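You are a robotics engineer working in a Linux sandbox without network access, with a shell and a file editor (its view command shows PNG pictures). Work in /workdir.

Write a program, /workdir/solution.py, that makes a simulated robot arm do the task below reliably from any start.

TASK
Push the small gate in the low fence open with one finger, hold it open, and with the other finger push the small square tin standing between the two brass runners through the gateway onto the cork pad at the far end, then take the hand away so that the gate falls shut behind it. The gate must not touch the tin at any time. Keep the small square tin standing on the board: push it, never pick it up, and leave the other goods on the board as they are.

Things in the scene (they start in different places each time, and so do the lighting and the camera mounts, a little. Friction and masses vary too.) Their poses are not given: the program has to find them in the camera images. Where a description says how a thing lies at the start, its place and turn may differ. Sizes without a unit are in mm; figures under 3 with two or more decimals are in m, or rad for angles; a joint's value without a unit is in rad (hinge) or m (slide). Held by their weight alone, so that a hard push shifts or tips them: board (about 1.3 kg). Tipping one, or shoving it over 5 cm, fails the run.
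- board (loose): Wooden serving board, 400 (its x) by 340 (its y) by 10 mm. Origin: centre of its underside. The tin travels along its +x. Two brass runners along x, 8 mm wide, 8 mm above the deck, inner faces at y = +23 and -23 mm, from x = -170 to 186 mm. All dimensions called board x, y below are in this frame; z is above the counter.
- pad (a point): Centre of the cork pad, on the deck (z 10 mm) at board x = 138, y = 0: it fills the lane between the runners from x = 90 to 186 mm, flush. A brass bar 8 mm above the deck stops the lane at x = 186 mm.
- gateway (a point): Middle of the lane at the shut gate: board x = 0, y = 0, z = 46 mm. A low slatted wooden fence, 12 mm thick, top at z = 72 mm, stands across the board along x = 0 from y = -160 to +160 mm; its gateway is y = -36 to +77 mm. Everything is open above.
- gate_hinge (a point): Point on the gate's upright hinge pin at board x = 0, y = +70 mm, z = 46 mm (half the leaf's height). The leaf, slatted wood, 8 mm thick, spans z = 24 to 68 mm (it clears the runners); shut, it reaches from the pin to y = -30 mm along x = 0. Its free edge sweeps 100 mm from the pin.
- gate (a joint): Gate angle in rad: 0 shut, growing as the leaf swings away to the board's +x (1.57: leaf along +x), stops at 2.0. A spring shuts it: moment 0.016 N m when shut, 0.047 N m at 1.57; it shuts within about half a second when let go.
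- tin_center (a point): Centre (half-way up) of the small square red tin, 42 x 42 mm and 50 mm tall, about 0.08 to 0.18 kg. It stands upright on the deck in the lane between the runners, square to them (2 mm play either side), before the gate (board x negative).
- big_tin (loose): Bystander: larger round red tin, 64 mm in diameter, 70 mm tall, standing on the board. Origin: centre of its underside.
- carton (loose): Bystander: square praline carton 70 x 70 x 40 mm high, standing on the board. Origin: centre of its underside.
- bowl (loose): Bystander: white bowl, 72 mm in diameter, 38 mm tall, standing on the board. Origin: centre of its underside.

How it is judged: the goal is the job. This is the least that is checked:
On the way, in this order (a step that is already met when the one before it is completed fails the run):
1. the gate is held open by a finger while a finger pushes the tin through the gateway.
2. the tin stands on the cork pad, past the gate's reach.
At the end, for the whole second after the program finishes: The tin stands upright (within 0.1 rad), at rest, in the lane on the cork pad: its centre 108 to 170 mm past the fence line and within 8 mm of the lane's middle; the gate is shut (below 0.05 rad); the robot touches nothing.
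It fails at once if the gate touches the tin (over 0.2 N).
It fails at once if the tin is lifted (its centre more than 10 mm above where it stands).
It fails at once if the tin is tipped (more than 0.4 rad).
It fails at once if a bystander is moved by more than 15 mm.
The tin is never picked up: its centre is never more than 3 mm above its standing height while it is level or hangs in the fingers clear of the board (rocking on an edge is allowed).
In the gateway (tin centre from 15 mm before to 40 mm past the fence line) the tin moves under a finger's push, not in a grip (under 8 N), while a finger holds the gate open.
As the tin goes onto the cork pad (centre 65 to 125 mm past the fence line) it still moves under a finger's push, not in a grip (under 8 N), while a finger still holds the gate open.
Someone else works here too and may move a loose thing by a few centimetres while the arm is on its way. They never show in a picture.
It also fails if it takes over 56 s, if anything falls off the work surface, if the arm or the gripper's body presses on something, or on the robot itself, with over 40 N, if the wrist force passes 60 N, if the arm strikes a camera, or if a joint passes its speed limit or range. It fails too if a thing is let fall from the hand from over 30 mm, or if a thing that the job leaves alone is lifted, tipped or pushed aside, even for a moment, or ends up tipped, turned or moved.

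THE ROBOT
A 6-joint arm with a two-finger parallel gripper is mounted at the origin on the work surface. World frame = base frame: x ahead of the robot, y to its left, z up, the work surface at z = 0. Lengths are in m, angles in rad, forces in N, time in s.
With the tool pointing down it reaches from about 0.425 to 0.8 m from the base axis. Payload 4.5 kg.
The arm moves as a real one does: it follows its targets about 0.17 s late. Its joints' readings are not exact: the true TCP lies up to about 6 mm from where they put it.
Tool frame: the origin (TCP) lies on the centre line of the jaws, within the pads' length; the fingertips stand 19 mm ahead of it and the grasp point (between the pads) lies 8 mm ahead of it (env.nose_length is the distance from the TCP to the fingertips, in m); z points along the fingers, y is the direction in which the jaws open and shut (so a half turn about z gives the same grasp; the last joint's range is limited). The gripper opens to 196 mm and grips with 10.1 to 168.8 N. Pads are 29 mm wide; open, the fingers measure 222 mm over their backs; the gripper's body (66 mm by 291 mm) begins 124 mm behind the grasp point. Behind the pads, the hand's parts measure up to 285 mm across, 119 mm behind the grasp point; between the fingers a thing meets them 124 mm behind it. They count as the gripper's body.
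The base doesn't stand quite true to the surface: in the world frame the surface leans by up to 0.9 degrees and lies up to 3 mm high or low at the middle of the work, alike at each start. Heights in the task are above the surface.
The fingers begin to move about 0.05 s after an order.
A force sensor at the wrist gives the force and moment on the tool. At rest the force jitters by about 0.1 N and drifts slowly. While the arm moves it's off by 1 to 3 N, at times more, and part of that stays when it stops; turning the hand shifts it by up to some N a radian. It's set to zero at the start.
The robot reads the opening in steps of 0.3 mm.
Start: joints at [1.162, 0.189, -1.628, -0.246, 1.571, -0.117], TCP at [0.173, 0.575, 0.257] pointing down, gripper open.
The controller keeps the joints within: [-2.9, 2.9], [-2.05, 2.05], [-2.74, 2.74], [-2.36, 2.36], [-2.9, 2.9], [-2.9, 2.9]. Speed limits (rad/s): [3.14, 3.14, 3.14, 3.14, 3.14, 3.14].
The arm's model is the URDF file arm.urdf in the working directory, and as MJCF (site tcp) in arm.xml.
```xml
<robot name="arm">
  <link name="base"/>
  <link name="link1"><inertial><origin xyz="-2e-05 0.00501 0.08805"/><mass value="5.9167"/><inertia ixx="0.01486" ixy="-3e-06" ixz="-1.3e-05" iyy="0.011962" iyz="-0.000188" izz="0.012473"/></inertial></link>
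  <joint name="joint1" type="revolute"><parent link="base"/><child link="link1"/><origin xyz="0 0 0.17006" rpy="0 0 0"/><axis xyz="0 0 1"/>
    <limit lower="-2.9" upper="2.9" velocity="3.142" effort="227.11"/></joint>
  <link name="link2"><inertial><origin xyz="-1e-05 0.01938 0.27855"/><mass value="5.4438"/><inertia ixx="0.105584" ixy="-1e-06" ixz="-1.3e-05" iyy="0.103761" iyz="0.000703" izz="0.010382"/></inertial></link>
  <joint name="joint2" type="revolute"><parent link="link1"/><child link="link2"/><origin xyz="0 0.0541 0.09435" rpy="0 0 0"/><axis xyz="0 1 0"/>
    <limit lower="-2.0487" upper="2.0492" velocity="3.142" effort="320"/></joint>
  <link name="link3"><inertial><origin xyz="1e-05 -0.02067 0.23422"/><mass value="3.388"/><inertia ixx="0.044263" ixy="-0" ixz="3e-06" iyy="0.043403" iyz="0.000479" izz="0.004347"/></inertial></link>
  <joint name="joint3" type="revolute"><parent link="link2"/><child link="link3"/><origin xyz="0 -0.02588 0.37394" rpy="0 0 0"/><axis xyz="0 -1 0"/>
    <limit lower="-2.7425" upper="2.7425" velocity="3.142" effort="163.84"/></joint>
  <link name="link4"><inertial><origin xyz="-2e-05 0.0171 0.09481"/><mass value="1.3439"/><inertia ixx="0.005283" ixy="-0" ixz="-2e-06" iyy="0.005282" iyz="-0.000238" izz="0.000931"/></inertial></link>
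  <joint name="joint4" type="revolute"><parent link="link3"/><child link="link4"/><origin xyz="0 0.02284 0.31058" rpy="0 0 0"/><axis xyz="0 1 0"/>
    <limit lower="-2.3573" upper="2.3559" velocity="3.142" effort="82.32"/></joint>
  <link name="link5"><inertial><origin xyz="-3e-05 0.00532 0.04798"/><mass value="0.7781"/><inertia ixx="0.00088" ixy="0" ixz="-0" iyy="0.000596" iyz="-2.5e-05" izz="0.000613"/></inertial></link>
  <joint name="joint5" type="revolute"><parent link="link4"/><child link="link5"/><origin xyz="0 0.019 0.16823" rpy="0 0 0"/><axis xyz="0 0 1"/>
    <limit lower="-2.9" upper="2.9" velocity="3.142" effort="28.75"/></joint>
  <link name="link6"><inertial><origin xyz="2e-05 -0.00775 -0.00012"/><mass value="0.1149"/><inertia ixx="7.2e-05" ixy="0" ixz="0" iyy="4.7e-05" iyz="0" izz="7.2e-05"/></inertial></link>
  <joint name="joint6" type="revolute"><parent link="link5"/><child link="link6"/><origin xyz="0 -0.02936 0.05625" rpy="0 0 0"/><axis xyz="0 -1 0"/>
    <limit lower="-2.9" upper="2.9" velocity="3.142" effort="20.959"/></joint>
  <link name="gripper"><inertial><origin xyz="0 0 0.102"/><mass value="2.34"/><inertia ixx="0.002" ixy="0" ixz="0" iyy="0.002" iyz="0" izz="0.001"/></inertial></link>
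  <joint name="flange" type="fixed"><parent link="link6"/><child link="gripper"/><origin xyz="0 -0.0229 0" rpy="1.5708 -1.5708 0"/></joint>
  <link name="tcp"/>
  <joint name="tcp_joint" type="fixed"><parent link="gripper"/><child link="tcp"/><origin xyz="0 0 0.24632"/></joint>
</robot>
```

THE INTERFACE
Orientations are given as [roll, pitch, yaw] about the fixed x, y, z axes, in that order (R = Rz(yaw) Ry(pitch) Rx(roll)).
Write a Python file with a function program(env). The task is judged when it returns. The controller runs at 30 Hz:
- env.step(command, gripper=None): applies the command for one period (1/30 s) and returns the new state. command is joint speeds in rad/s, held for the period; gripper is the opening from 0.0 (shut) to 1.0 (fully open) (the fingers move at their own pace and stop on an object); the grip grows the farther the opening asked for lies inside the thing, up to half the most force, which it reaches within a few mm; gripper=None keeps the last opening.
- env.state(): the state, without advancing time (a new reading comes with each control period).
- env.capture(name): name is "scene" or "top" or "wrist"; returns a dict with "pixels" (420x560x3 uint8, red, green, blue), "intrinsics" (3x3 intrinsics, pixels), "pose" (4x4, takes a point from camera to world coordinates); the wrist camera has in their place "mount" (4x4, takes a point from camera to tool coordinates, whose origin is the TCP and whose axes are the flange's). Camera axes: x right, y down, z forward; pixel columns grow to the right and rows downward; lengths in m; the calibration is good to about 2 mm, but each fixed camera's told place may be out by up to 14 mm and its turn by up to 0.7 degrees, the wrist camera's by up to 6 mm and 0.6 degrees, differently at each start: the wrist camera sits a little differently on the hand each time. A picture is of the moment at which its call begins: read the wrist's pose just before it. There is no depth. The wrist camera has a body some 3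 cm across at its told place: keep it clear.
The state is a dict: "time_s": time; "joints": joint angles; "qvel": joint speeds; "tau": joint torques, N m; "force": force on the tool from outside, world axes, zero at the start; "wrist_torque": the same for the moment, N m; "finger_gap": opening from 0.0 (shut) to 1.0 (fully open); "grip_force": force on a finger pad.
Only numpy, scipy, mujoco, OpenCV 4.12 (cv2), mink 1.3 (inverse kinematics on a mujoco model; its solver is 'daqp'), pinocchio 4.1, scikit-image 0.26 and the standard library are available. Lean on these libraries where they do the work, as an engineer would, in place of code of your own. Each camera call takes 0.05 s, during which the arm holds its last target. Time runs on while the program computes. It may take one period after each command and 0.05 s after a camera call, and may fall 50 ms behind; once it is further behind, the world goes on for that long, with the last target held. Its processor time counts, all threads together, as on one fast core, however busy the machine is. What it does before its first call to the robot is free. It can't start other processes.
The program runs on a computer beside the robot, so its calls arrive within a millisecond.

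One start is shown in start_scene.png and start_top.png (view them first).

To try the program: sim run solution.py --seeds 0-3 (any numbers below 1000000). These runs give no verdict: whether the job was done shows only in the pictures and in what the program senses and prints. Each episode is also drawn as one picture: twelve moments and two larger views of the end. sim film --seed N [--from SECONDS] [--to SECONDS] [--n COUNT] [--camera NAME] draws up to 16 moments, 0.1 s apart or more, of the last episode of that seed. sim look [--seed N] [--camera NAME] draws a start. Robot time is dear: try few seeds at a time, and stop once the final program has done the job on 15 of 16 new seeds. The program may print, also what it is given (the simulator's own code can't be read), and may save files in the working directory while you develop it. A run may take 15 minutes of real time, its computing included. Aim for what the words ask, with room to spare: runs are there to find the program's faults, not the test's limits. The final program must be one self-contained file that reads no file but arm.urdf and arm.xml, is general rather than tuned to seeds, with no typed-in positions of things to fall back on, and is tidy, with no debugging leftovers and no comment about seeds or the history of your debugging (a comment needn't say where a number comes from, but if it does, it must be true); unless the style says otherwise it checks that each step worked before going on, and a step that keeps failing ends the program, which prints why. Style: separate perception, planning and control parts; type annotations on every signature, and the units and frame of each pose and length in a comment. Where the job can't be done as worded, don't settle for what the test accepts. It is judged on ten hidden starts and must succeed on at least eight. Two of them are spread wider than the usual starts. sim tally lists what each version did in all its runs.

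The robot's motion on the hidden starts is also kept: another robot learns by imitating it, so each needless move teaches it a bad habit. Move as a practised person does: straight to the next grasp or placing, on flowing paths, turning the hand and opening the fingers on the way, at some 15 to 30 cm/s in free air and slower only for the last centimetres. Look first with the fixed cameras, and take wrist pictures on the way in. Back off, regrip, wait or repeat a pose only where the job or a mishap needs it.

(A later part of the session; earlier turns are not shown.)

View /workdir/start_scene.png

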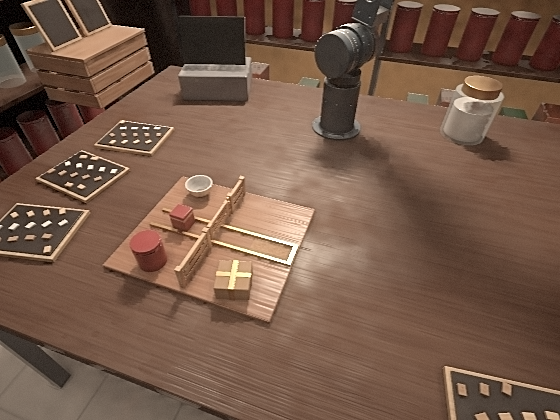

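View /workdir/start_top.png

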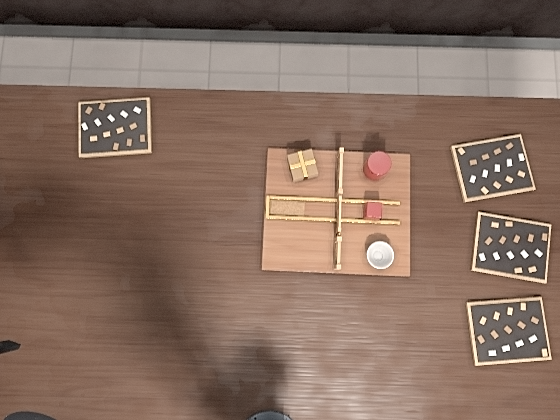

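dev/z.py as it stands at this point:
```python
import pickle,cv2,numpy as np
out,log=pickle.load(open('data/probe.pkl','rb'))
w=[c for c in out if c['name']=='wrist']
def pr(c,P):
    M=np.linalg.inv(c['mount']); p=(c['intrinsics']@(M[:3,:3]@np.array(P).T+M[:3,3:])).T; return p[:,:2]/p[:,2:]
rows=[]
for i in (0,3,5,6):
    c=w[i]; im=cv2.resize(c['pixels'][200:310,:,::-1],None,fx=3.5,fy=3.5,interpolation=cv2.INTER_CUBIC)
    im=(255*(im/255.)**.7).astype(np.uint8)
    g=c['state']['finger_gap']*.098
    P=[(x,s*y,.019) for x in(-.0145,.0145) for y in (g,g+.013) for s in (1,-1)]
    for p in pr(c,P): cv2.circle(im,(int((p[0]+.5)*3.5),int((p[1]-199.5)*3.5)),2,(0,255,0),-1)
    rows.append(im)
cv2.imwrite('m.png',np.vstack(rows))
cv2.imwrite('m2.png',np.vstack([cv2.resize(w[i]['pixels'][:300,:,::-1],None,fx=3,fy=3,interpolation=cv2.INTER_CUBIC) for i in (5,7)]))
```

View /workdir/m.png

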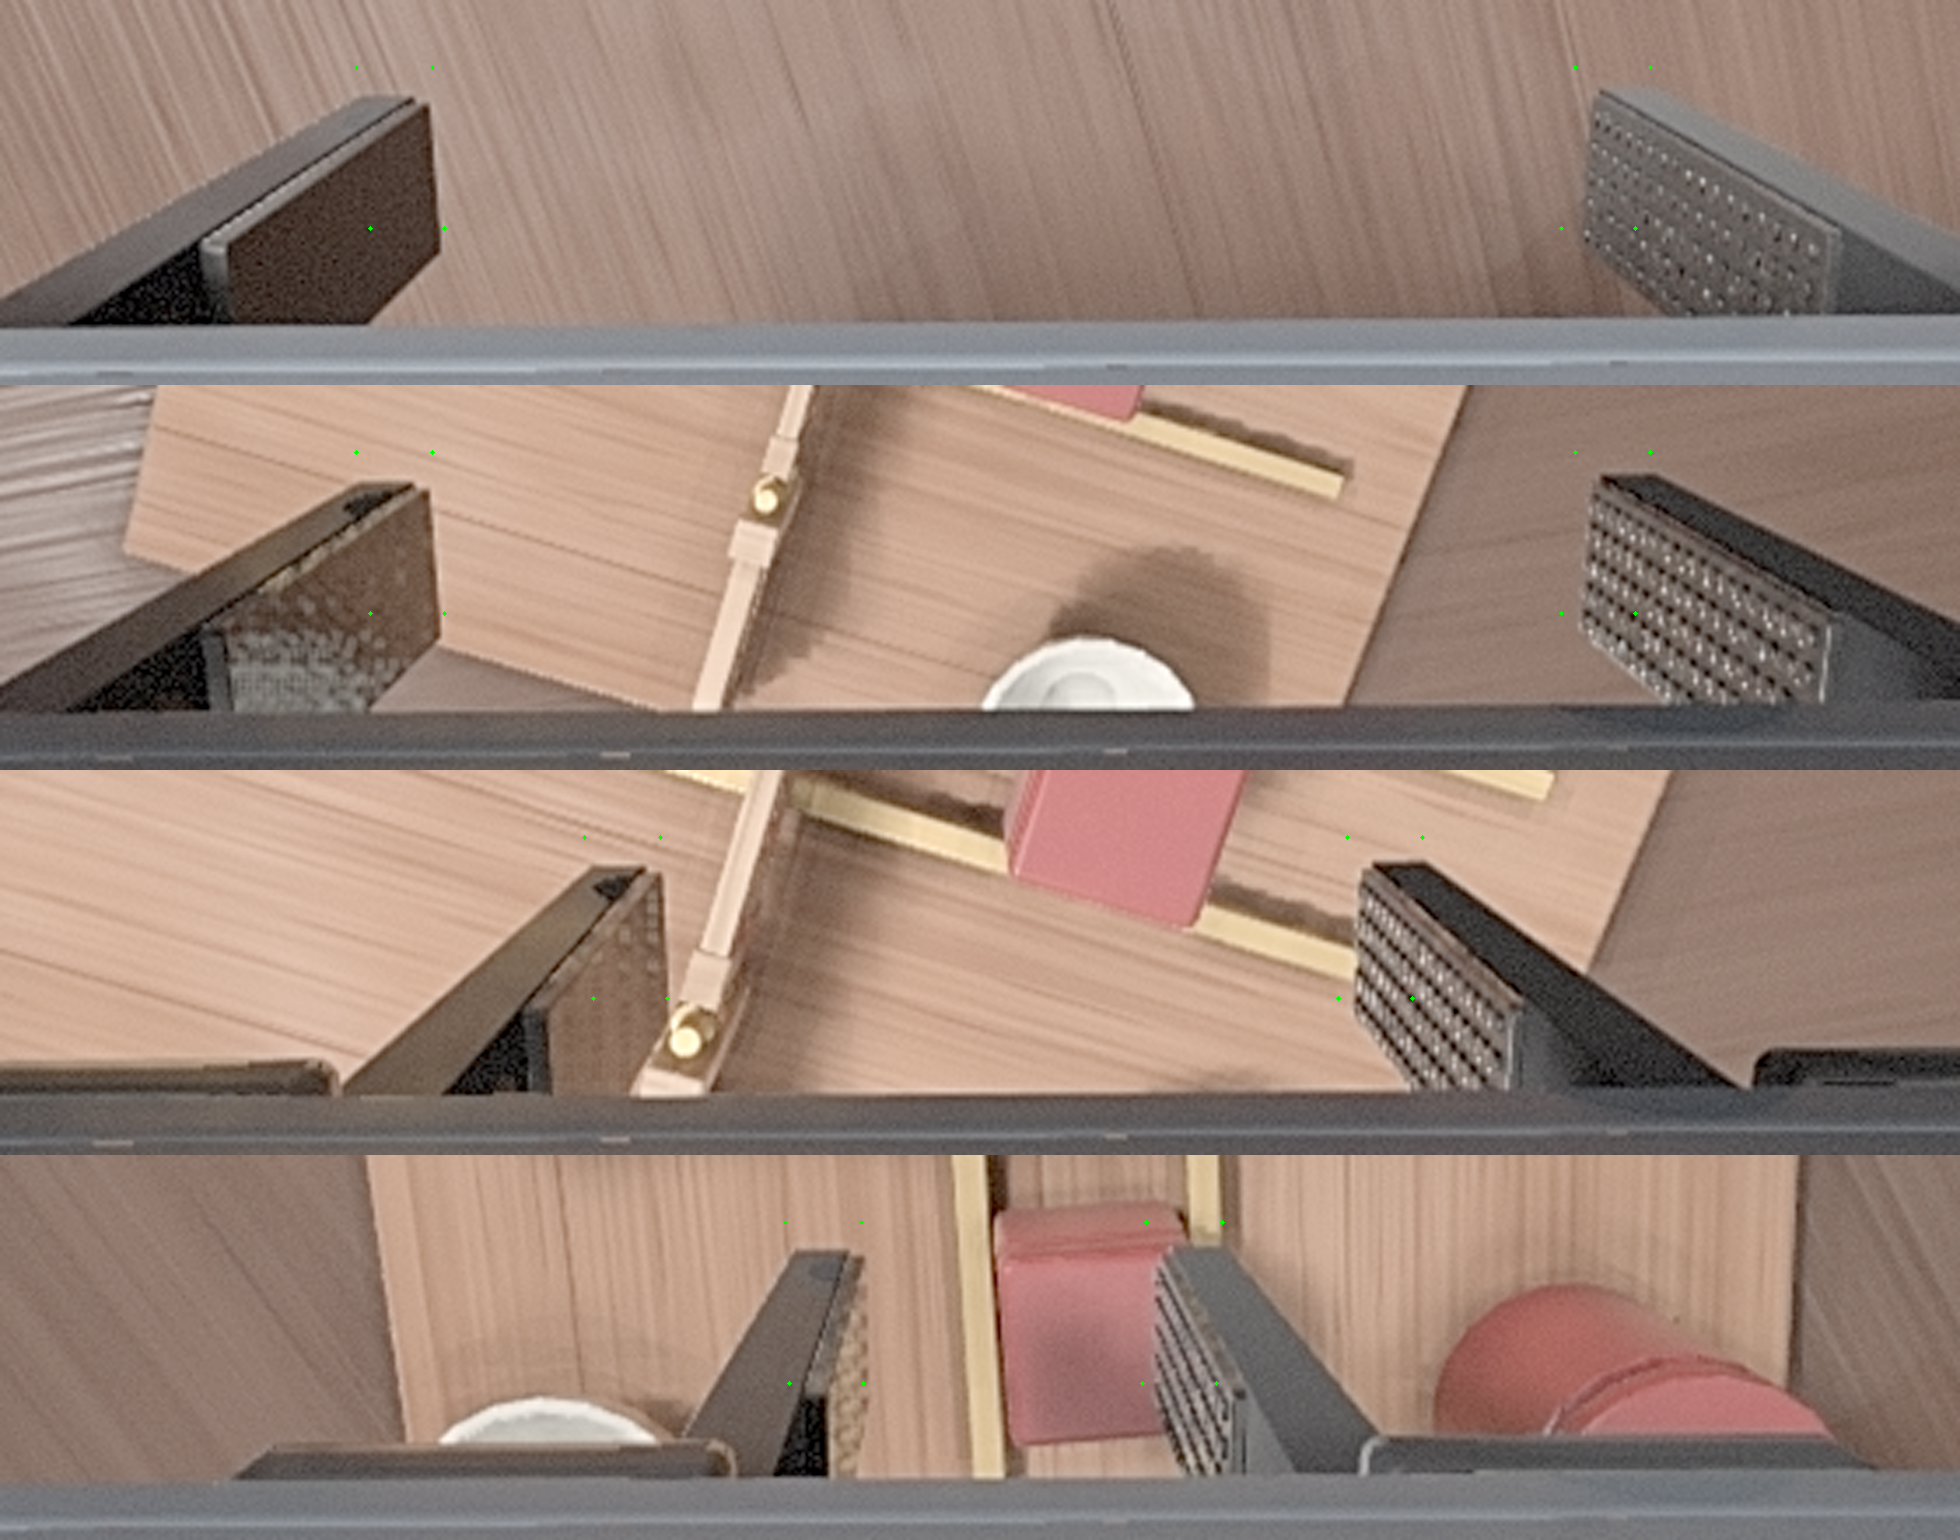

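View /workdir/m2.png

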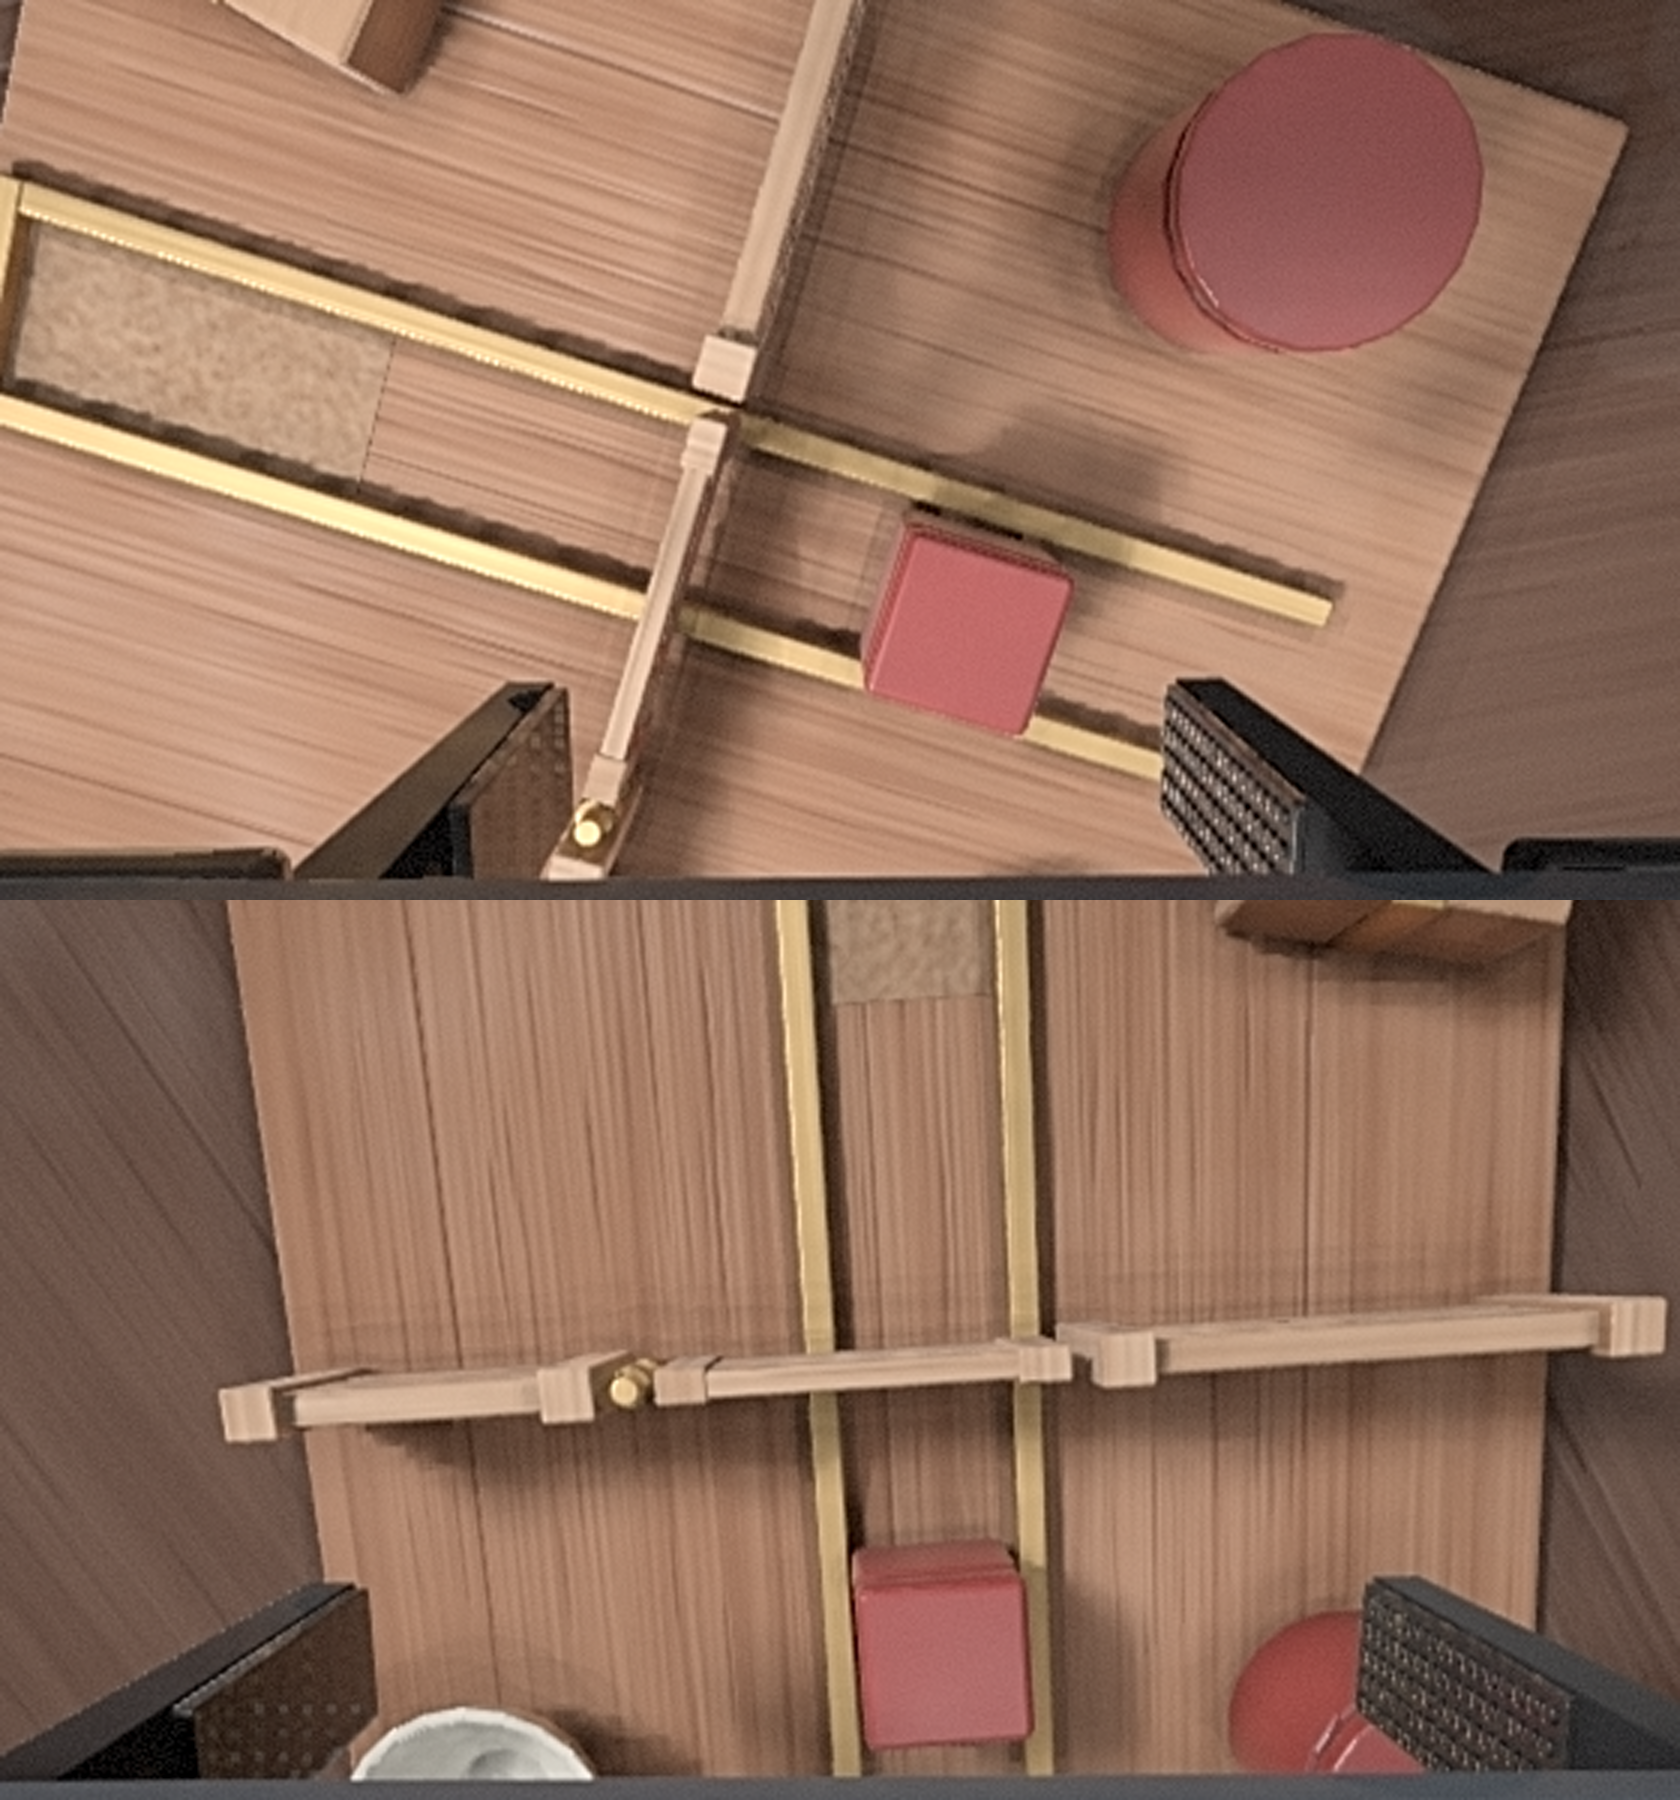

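```bash
cd /workdir; cat > solution.py <<'E'
"""Hold a sprung gate open with one finger and push a tin through it with the other.

The top camera finds the board. On the way in, the wrist camera is calibrated against the
fingers and measures the board and the tin. The fingers come down astride the tin; the front
one swings the gate open and stays on the leaf, while the hand turns about it so that the rear
one pushes the tin along the lane. Then the hand rises and the gate falls shut.

Units: m, rad, s, N; pixels where marked px.
Frames: world (robot base, as the joint readings have it), board (origin in the middle of its
underside, x along the lane, z up), tool (origin at the TCP, z along the fingers, y along the
jaws) and camera (x right, y down, z forward). `a_T_b` (4x4) takes a point from b to a.
"""
from __future__ import annotations

from dataclasses import dataclass, replace
from itertools import product
from typing import Any, Callable

import cv2
import mink
import mujoco
import numpy as np
from scipy.interpolate import PchipInterpolator
from scipy.spatial.transform import Rotation

Array = np.ndarray

# The board and the tin (m, board frame).
BOARD_HALF_X, BOARD_HALF_Y, DECK_Z = 0.200, 0.170, 0.010
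LANE_HALF, RUNNER_WIDTH, RUNNER_Z = 0.023, 0.008, 0.018
LANE_START_X, LANE_END_X, PAD_X = -0.170, 0.186, 0.138
FENCE_HALF_X, FENCE_HALF_Y, FENCE_Z = 0.006, 0.160, 0.072
HINGE_Y, LEAF_LENGTH, LEAF_HALF, LEAF_Z = 0.070, 0.100, 0.004, 0.068
TIN_HALF, TIN_TOP_Z = 0.021, 0.060

# The hand (m, tool frame).
MAX_GAP, FINGER_HALF_WIDTH, FINGER_THICKNESS = 0.196, 0.0145, 0.013
TIP_Z, BODY_Z, BODY_HALF_X, BODY_HALF_Y = 0.019, -0.116, 0.033, 0.146

PERIOD = 1 / 30  # s, control period
ATTEMPTS = 3  # tries at a step before the program gives up


class StepFailed(Exception):
    """A step did not work; the message says why."""


def rigid(rotvec: Array, shift: Array) -> Array:
    """Transform (4x4) from a rotation vector (rad) and a shift (m)."""
    transform = np.eye(4)
    transform[:3, :3] = Rotation.from_rotvec(rotvec).as_matrix()
    transform[:3, 3] = shift
    return transform


def planar(x: float, y: float, yaw: float) -> Array:
    """Transform (4x4) that turns by yaw (rad) about z and shifts by x, y (m)."""
    return rigid(np.array([0.0, 0.0, yaw]), np.array([x, y, 0.0]))


def apply(a_T_b: Array, points: Array) -> Array:
    """Points (..., 3; m) taken from frame b to frame a."""
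    return points @ a_T_b[:3, :3].T + a_T_b[:3, 3]


# ------------------------------------------------------------------------------------------------
# Perception
# ------------------------------------------------------------------------------------------------

WORK_CENTRE_X, WORK_RADIUS = 0.6, 0.35  # m, world: the area searched for the board's middle
SEARCH_CELL = 0.004  # m, cell of the plan view in which the board is searched
BRASS, WARMTH = 0, 1  # feature channels


@dataclass(frozen=True)
class View:
    """A picture, ready for measuring."""

    rgb: Array  # lightly smoothed, float
    features: Array  # channels BRASS and WARMTH, each stepping by about 1 at an edge sought
    intrinsics: Array  # 3x3, px
    world_T_camera: Array
    clear: Array  # 1 where the hand does not hide the scene, else 0

    def project(self, camera_T_frame: Array, points: Array) -> Array:
        """Image places (..., 2; px) of points (..., 3; m) given in some frame."""
        rays = apply(camera_T_frame, points) @ self.intrinsics.T
        return rays[..., :2] / np.maximum(rays[..., 2:], 1e-3)

    def camera_T(self, world_T_frame: Array) -> Array:
        """camera_T_frame for a frame given in the world."""
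        return np.linalg.inv(self.world_T_camera) @ world_T_frame


@dataclass(frozen=True)
class Edges:
    """Sample points on a model's edges (model frame); a feature drops across each."""

    points: Array  # n x 3, m
    along: Array  # n x 3, unit direction of the edge
    outward: Array  # n x 3, unit direction in which the feature drops
    channel: Array  # n, index of the feature

    def __getitem__(self, keep: Array) -> Edges:
        return Edges(self.points[keep], self.along[keep], self.outward[keep], self.channel[keep])


@dataclass(frozen=True)
class Scene:
    """Where the board and the tin are."""

    world_T_board: Array
    tin_x: float  # m, board frame, the tin's centre


def make_view(pixels: Array, intrinsics: Array, world_T_camera: Array) -> View:
    """Work out the colour features of a picture."""
    rgb = cv2.GaussianBlur(pixels.astype(np.float32), (0, 0), 0.7)
    red, green, blue = cv2.split(rgb)
    brass = np.clip((2 * green - red - blue) / (red + green + blue + 30), -0.06, 0.12) / 0.09
    warmth = np.log(np.maximum(2 * red - blue, 0) + 30) / 0.5
    return View(rgb, cv2.merge([brass, warmth]), np.asarray(intrinsics), world_T_camera,
                np.ones(red.shape, np.float32))


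def sample(image: Array, places: Array) -> Array:
    """Image values at places (n x m x 2, px); zero outside the image."""
    return cv2.remap(image, places.astype(np.float32), None, cv2.INTER_LINEAR)


def make_edges(lines: list[tuple], spacing: float) -> Edges:
    """Sample lines (start, end, outward, channel) about every `spacing` m."""
    rows = []
    for start, end, outward, channel in lines:
        span = np.subtract(end, start)
        length = np.linalg.norm(span)
        count = max(3, round(length / spacing))
        rows += [(start + span * (i + 0.5) / count, span / length, outward, channel)
                 for i in range(count)]
    return Edges(*(np.array(column) for column in zip(*rows)))


def board_edges() -> Edges:
    """Top edges of the deck, the runners and the end bar (board frame)."""
    x, y, z = BOARD_HALF_X, BOARD_HALF_Y, DECK_Z
    inner, outer, top = LANE_HALF, LANE_HALF + RUNNER_WIDTH, RUNNER_Z
    back, front = LANE_START_X, LANE_END_X
    bar = front + RUNNER_WIDTH
    lines = [((front, -inner, top), (front, inner, top), (-1, 0, 0), BRASS),
             ((bar, -inner, top), (bar, inner, top), (1, 0, 0), BRASS)]
    for s in (-1, 1):
        lines += [((-x, s * y, z), (x, s * y, z), (0, s, 0), WARMTH),
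                  ((s * x, -y, z), (s * x, y, z), (s, 0, 0), WARMTH),
                  ((back, s * outer, top), (front, s * outer, top), (0, s, 0), BRASS),
                  ((back, s * inner, top), (front, s * inner, top), (0, -s, 0), BRASS),
                  ((back, s * (inner + 0.002), top), (back, s * (outer - 0.002), top),
                   (-1, 0, 0), BRASS)]
    return make_edges(lines, 0.008)


def finger_edges(gap: float) -> Edges:
    """Outline of the fingers as the wrist camera sees it (tool frame), at an opening (m)."""
    w, inner, outer = FINGER_HALF_WIDTH, gap / 2, gap / 2 + FINGER_THICKNESS
    lines = []
    for s in (-1, 1):
        lines += [((w, s * (inner + 0.004), TIP_Z), (w, s * outer, TIP_Z), (-1, 0, 0), WARMTH),
                  ((w, s * outer, TIP_Z), (w, s * outer, -0.010), (0, -s, 0), WARMTH),
                  ((0.9 * w, s * inner, TIP_Z), (-0.9 * w, s * inner, TIP_Z), (0, s, 0), WARMTH),
                  ((-w, s * inner, TIP_Z), (-w, s * inner, 0.0), (1, 0, 0), WARMTH)]
    return make_edges(lines, 0.0015)


def board_template() -> Array:
    """Plan view of the features of the runners and the deck's rim; the same after a half turn."""
    cells_x, cells_y = (round((half + 0.016) / SEARCH_CELL) for half in (BOARD_HALF_X, BOARD_HALF_Y))
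    x, y = np.abs(np.meshgrid(np.arange(-cells_x, cells_x + 1) * SEARCH_CELL,
                              np.arange(-cells_y, cells_y + 1) * SEARCH_CELL))
    off_runner = np.abs(y - LANE_HALF - RUNNER_WIDTH / 2)
    brass = np.exp(-(off_runner / 0.006) ** 2) - 0.5 * np.exp(-(off_runner / 0.012) ** 2)
    brass *= x < (LANE_END_X - LANE_START_X) / 2
    inside = np.minimum(BOARD_HALF_X - x, BOARD_HALF_Y - y) / 0.007
    rim = 0.5 * inside * np.exp(-inside ** 2)
    return np.dstack([brass, rim]).astype(np.float32)


BOARD_EDGES = board_edges()
BOARD_TEMPLATE = board_template()


def search_board(view: View, world_T_guess: Array, radius: float, yaws: Array) -> Array:
    """Best-matching world_T_board within `radius` (m) of a guess, over turns `yaws` (rad)."""
    local = cv2.blur(view.features * view.clear[..., None], (31, 31))
    local /= cv2.blur(view.clear, (31, 31))[..., None] + 1e-3
    detail = np.clip(view.features - local, -0.7, 0.7) * view.clear[..., None]
    margin = round(radius / SEARCH_CELL)
    size = np.array(BOARD_TEMPLATE.shape[1::-1]) + 2 * margin
    corner = -(size - 1) / 2 * SEARCH_CELL
    plan_to_board = np.array([[SEARCH_CELL, 0, corner[0]], [0, SEARCH_CELL, corner[1]],
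                              [0, 0, (DECK_Z + RUNNER_Z) / 2], [0, 0, 1]])
    matches = []
    for yaw in yaws:
        turned = world_T_guess @ planar(0, 0, yaw)
        plan = cv2.warpPerspective(detail, view.intrinsics @ view.camera_T(turned)[:3] @ plan_to_board,
                                   tuple(size), flags=cv2.INTER_LINEAR | cv2.WARP_INVERSE_MAP)
        _, score, _, cell = cv2.minMaxLoc(cv2.matchTemplate(plan, BOARD_TEMPLATE, cv2.TM_CCORR))
        matches.append((score, turned @ planar(*(np.array(cell) - margin) * SEARCH_CELL, 0)))
    return max(matches, key=lambda match: match[0])[1]


def edge_normals(view: View, camera_T_model: Array, edges: Edges) -> tuple[Array, Array]:
    """Image places (px) of edge points, and their outward unit normals in the image."""
    places = view.project(camera_T_model, edges.points)
    along = view.project(camera_T_model, edges.points + 1e-3 * edges.along) - places
    outward = view.project(camera_T_model, edges.points + 1e-3 * edges.outward) - places
    normals = along[:, ::-1] * (1, -1) / np.linalg.norm(along, axis=1, keepdims=True)
    return places, normals * np.sign(np.sum(normals * outward, axis=1, keepdims=True))


def fit_edges(view: View, camera_T_model: Array, edges: Edges, spread: Array,
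              reaches: tuple[int, ...]) -> tuple[Array, Array, Array]:
    """Refine camera_T_model so that the model's edges lie on the picture's.

    `spread` is the first pose's uncertainty (3 rad, 3 m; model frame), and `reaches` how far
    (px) to look across each edge in successive rounds. Returns the pose and, for each edge
    point, whether it is in sight and whether it was found where the pose puts it.
    """
    move = np.zeros(6)  # rotation vector and shift from the first pose, model frame
    rows = np.arange(len(edges.points))
    for reach in reaches:
        pose = camera_T_model @ rigid(move[:3], move[3:])
        places, normals = edge_normals(view, pose, edges)
        steps = np.arange(-reach - 1.5, reach + 1.6, 0.5)
        probes = places[:, None] + steps[:, None] * normals[:, None]
        in_sight = sample(view.clear, probes).min(axis=1) > 0.99
        profile = sample(view.features, probes)[rows, :, edges.channel]
        drop = profile[:, :-4] - profile[:, 4:]
        peak = 1 + np.argmax(drop[:, 1:-1] * np.exp(-0.5 * (steps[3:-3] / reach) ** 2), axis=1)
        before, at, after = (drop[rows, peak + i] for i in (-1, 0, 1))
        between = np.clip(0.5 * (after - before) / np.maximum(2 * at - before - after, 1e-6), -1, 1)
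        offset = steps[peak + 2] + 0.5 * between
        seen = in_sight & (at > 0.12)

        nudged = [view.project(pose @ rigid(e[:3], e[3:]), edges.points) for e in 1e-5 * np.eye(6)]
        jacobian = np.sum((np.array(nudged) - places) * normals, axis=2).T / 1e-5
        change = np.zeros(6)
        for scale in np.geomspace(reach, max(0.5, reach / 6), 5):
            weight = seen / (1 + ((offset - jacobian @ change) / scale) ** 2) ** 2
            weighted = jacobian.T * weight
            change = np.linalg.solve(weighted @ jacobian + np.diag(spread ** -2.0),
                                     weighted @ offset - move / spread ** 2)
        move += change
    found = seen & (np.abs(offset - jacobian @ change) < 1.2)
    return camera_T_model @ rigid(move[:3], move[3:]), in_sight, found


def fit_board(view: View, world_T_guess: Array, height_spread: float) -> Array | None:
    """world_T_board refined from a close guess, or None if the picture does not bear it out.

    `height_spread` (m) is the uncertainty of the guess's height.
    """
    guess = view.camera_T(world_T_guess)
    eye = np.linalg.inv(guess)[:3, 3]
    # A runner's side face blurs its top edge: keep the edges whose side is all but hidden.
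    side_on = np.sum((eye - BOARD_EDGES.points) * BOARD_EDGES.outward, axis=1) / eye[2]
    edges = BOARD_EDGES[(side_on < 0.1) | (BOARD_EDGES.channel == WARMTH)]
    spread = np.array([0.004, 0.004, 0.1, 0.03, 0.03, height_spread])
    pose, in_sight, found = fit_edges(view, guess, edges, spread, (10, 5, 3, 2))
    lengthwise = np.abs(edges.along[:, 0]) > 0.5
    for group, least in ((lengthwise & (edges.channel == BRASS), 20), (~lengthwise, 12)):
        if np.sum(found & group) < max(least, 0.35 * np.sum(in_sight & group)):
            return None
    return view.world_T_camera @ pose


def locate_tin(view: View, world_T_board: Array) -> tuple[float, float]:
    """The tin's centre along the lane (m, board x), and the share of its top area seen red.

    Each pixel whose ray crosses the lane votes on the places at which the tin would cover it:
    for them if it is red, else against.
    """
    camera_T_board = view.camera_T(world_T_board)
    board_T_camera = np.linalg.inv(camera_T_board)
    low = np.array([-BOARD_HALF_X, -TIN_HALF, DECK_Z])
    high = np.array([BOARD_HALF_X, TIN_HALF, TIN_TOP_Z])
    outline = view.project(camera_T_board, np.array(list(product(*zip(low, high)))))
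    lane = cv2.fillConvexPoly(np.zeros_like(view.clear), cv2.convexHull(outline.astype(np.int32)), 1)
    row, column = np.nonzero(lane * view.clear > 0)
    red, green, blue = view.rgb[row, column].T
    vote = np.clip((red - 2 * green + blue) / (red + green + blue + 30) / 0.05 - 2.2, -1, 1)

    eye = board_T_camera[:3, 3]
    to_ray = board_T_camera[:3, :3] @ np.linalg.inv(view.intrinsics)
    rays = to_ray @ np.array([column, row, np.ones_like(row)])
    near, far = ((bound - eye)[1:, None] / rays[1:] for bound in (low, high))
    enter, leave = np.minimum(near, far).max(axis=0), np.maximum(near, far).min(axis=0)
    crossing = eye[0] + rays[0] * np.array([enter, leave])
    places = np.arange(LANE_START_X, LANE_END_X - TIN_HALF, 0.0005)
    first = np.searchsorted(places, crossing.min(axis=0) - TIN_HALF)
    last = np.searchsorted(places, crossing.max(axis=0) + TIN_HALF)
    vote, bins = vote * (enter < leave), len(places) + 1
    score = np.cumsum(np.bincount(first, vote, bins) - np.bincount(last, vote, bins))[:-1]
    top_area = (2 * TIN_HALF * view.intrinsics[0, 0] / (eye[2] - TIN_TOP_Z)) ** 2
    return float(places[np.argmax(score)]), float(score.max() / top_area)


def gate_angle(view: View, world_T_board: Array) -> float | None:
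    """The gate's angle (rad), from the pale strip of the leaf's top; None if that is not seen."""
    angles = np.arange(-0.1, 2.0, 0.01)
    radii = np.linspace(0.025, LEAF_LENGTH - 0.003, 30)
    along = np.stack([np.sin(angles), -np.cos(angles), 0 * angles], axis=1)[:, None]
    across = np.cross((0, 0, 1), along)
    middle = (0, HINGE_Y, LEAF_Z) + radii[:, None] * along
    strips = [view.project(view.camera_T(world_T_board), middle + side * LEAF_HALF * across)
              for side in (0.0, -1.3, 1.3)]
    centre, left, right = (np.log(sample(view.rgb, strip)[..., 2] + 10) for strip in strips)
    clear = np.min([sample(view.clear, strip) for strip in strips], axis=0)
    score = np.sum(np.clip(centre - np.maximum(left, right), -0.15, 0.15) * clear, axis=1)
    return float(angles[np.argmax(score)]) if score.max() > 0.5 else None


def find_scene(view: View) -> Scene | None:
    """Board and tin from a fixed camera's picture, with no guess to start from."""
    board = search_board(view, planar(WORK_CENTRE_X, 0, 0), WORK_RADIUS, np.radians(range(0, 180, 4)))
    board = search_board(view, board, 0.02, np.radians(range(-4, 5)))
    if locate_tin(view, board)[0] > 0:  # the tin starts on the board's -x side
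        board = board @ planar(0, 0, np.pi)
    fitted = fit_board(view, board, 0.001)
    if fitted is None:
        return None
    tin_x, share = locate_tin(view, fitted)
    return Scene(fitted, tin_x) if share > 0.3 and tin_x < 0 else None


def track_scene(view: View, last: Scene) -> Scene | None:
    """Board and tin from a wrist picture; either may have been moved by some centimetres."""
    board = search_board(view, last.world_T_board, 0.08, np.radians(range(-15, 16, 3)))
    fitted = fit_board(view, board, 0.005)
    if fitted is None:
        return None
    tin_x, share = locate_tin(view, fitted)
    return Scene(fitted, tin_x) if share > 0.4 else None


class WristCamera:
    """The wrist camera's true place on the hand, measured from the fingers in its pictures."""

    # Trial errors of the told mount (m, tool frame).
    SHIFTS = np.array(list(product(np.linspace(-0.010, 0.010, 11), repeat=3)))

    def __init__(self) -> None:
        self.scores = np.zeros(len(self.SHIFTS))
        self.corrections: list[Array] = []  # rotation vector (rad) and shift (m), tool frame

    def calibrate(self, view: View, camera_T_tool: Array, gap: float) -> None:
        """Add one picture's evidence on the told camera_T_tool; `gap` is the opening (m)."""
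        edges = finger_edges(gap)
        edges = replace(edges, outward=edges.outward)
        few = edges[np.arange(0, len(edges.points), 3)]
        normals = edge_normals(view, camera_T_tool, few)[1]
        places = view.project(camera_T_tool, few.points + self.SHIFTS[:, None])
        behind, finger = (sample(view.features, places + side * normals)[..., WARMTH]
                          for side in (-2.5, 2.5))
        self.scores += np.clip(behind - finger, -0.7, 0.7).mean(axis=1)
        coarse = camera_T_tool @ rigid(np.zeros(3), self.SHIFTS[np.argmax(self.scores)])
        spread = np.array([0.002, 0.002, 0.006, 0.003, 0.003, 0.003])
        pose, _, found = fit_edges(view, coarse, edges, spread, (4, 3, 2))
        if min(found[edges.points[:, 1] * side > 0].mean() for side in (-1, 1)) > 0.55:
            error = np.linalg.inv(camera_T_tool) @ pose
            self.corrections.append(np.r_[Rotation.from_matrix(error[:3, :3]).as_rotvec(), error[:3, 3]])

    def view(self, picture: dict[str, Array], world_T_tool: Array, gap: float, learn: bool) -> View:
        """The view in a wrist picture, with the hand masked out; `gap` is the opening (m)."""
        view = make_view(picture["pixels"], picture["intrinsics"], np.eye(4))
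        camera_T_tool = np.linalg.inv(picture["mount"])
        if learn:
            self.calibrate(view, camera_T_tool, gap)
        if self.corrections:
            correction = np.median(self.corrections, axis=0)
            camera_T_tool = camera_T_tool @ rigid(correction[:3], correction[3:])
        pad = 0.003
        width, body = FINGER_HALF_WIDTH + pad, BODY_HALF_X + pad
        boxes = [((-body, body), (-BODY_HALF_Y, BODY_HALF_Y), (BODY_Z - 0.06, BODY_Z + pad))]
        boxes += [((-width, width), (s * (gap / 2 - pad), s * (gap / 2 + FINGER_THICKNESS + pad)),
                   (BODY_Z, TIP_Z)) for s in (-1, 1)]
        for box in boxes:
            corners = view.project(camera_T_tool, np.array(list(product(*box))))
            cv2.fillConvexPoly(view.clear, cv2.convexHull(corners.astype(np.int32)), 0)
        return replace(view, world_T_camera=world_T_tool @ np.linalg.inv(camera_T_tool))
E
sed -i '/edges = replace(edges, outward=edges.outward)/d' solution.py
cat > dev/off.py <<'E'
import sys; sys.path.insert(0,'.')
import pickle,cv2,numpy as np,time
cv2.setNumThreads(1)
import solution as S
from scipy.spatial.transform import Rotation as Ro
np.set_printoptions(precision=2,suppress=True,linewidth=160)
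def desc(T): return np.r_[T[:3,3]*1e3,np.degrees(Ro.from_matrix(T[:3,:3]).as_euler('ZYX'))]
def draw(v,B,tin=None,f=2):
    im=cv2.resize((v.rgb*(.7+.3*v.clear[...,None]))[...,::-1].astype(np.uint8),None,fx=f,fy=f,interpolation=cv2.INTER_CUBIC)
    P=list(S.BOARD_EDGES.points)+[(0,.07,.072)]
    if tin is not None: P+=[(tin+a,b,.06) for a in(-.021,.021) for b in(-.021,.021)]
    for p in v.project(v.camera_T(B),np.array(P)): cv2.circle(im,(int((p[0]+.5)*f),int((p[1]+.5)*f)),1,(255,0,0),-1)
    return im
if __name__=='__main__':
    out,log=pickle.load(open('data/probe.pkl','rb'))
    top=out[0]
    ims=[]
    for i in range(8,20):
        v=S.make_view(cv2.imread(f'pics/look_{i}.png')[...,::-1],top['intrinsics'],top['pose'])
        t=time.process_time(); sc=S.find_scene(v); 
        print(i,sc and (desc(sc.world_T_board),sc.tin_x,S.locate_tin(v,sc.world_T_board)[1]),time.process_time()-t)
    sc=S.find_scene(S.make_view(top['pixels'],top['intrinsics'],top['pose']))
    s2=S.find_scene(S.make_view(out[1]['pixels'],out[1]['intrinsics'],out[1]['pose'])); print('scene',s2 and (desc(s2.world_T_board),s2.tin_x))
    W=S.WristCamera()
    for c in out:
        if c['name']!='wrist': continue
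        t=time.process_time(); v=W.view(c,c['T'],c['state']['finger_gap']*.196,True); t1=time.process_time()
        n=S.track_scene(v,sc); t2=time.process_time()
        print(len(W.corrections),W.corrections[-1]*1e3 if W.corrections else None, n and (desc(n.world_T_board),round(n.tin_x*1e3,1),S.gate_angle(v,n.world_T_board)),round(t1-t,3),round(t2-t1,3))
        sc=n or sc; ims.append(draw(v,sc.world_T_board,sc.tin_x)[:620])
    cv2.imwrite('m.png',np.vstack([np.hstack(ims[i:i+2]) for i in (2,4,6)]))
E
OMP_NUM_THREADS=1 python dev/off.py
```

View /workdir/m.png

```text
8 (array([627.87,  -0.93,  -0.61,  61.82,   0.07,   0.04]), -0.07199999999999993, 0.7446585704528942) 0.306993517
9 (array([569.05, 154.89,  -0.38, 116.32,   0.  ,  -0.  ]), -0.10749999999999996, 0.7753467429888852) 0.29285318299999996
10 (array([668.06, -39.61,  -0.36,  65.28,   0.01,  -0.  ]), -0.09099999999999994, 0.8234744302712076) 0.274036379
11 (array([ 521.75, -108.9 ,   -0.28,   92.39,   -0.03,    0.03]), -0.12099999999999997, 0.8241915723060034) 0.2639255950000001
12 (array([ 636.24, -113.28,   -0.32,   64.18,   -0.02,    0.02]), -0.08649999999999994, 0.7149781269535711) 0.37029851700000016
13 (array([695.17, -77.  ,  -0.16,  77.63,  -0.  ,   0.02]), -0.12599999999999997, 0.7605680392920087) 0.26127609299999976
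14 (array([499.05, -25.06,  -0.48,  81.24,  -0.01,   0.04]), -0.061999999999999916, 0.3358357161161361) 0.27146375899999997
15 (array([611.81, -98.37,  -0.27,  71.97,  -0.  ,   0.03]), -0.10649999999999996, 0.8100851964379229) 0.32300242400000023
16 (array([538.73,   6.08,  -0.48, 103.95,  -0.  ,   0.07]), -0.07099999999999992, 0.8319309284813737) 0.28538782799999973
17 (array([693.  ,  15.3 ,  -0.32, 106.87,   0.  ,   0.01]), -0.08299999999999993, 0.7571718033439012) 0.31591602100000005
18 (array([585.69,  74.05,  -0.23,  67.27,  -0.01,   0.05]), -0.09549999999999995, 0.5227805313240589) 0.3100922669999999
19 None 0.27118998399999983
scene (array([608.03,  -3.38,   2.82,  62.16,   0.49,   0.4 ]), -0.07349999999999993)
1 [ 0.19 -0.14 -4.36 -4.06  1.17 -5.57] None 0.009 0.033
2 [ 0.09 -0.16 -1.77 -4.29  1.23 -5.67] None 0.009 0.033
3 [ 0.14 -0.16 -2.71 -4.1   1.32 -5.7 ] (array([623.84,  -2.71,  -2.02,  62.4 ,  -0.02,   0.15]), -73.0, 0.00999999999999994) 0.013 0.034
4 [ 0.09 -0.17 -3.47 -4.12  1.22 -5.7 ] (array([622.97,  -2.31,  -2.06,  62.26,   0.12,  -0.03]), -73.5, -0.020000000000000046) 0.013 0.034
5 [ 0.11 -0.1  -1.59 -4.26  1.35 -5.45] (array([623.08,  -2.28,  -2.06,  62.24,   0.26,  -0.13]), -74.0, -0.020000000000000046) 0.013 0.034
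6 [ 0.01 -0.16 -0.3  -4.35  1.38 -5.72] (array([623.3 ,  -2.72,  -1.38,  62.2 ,   0.15,  -0.03]), -73.5, -0.020000000000000046) 0.012 0.037
7 [ 0.17  0.    2.23 -4.11  1.41 -5.01] None 0.013 0.035
8 [ 0.18 -0.13 -3.83 -4.07  1.24 -5.61] None 0.014 0.036
```

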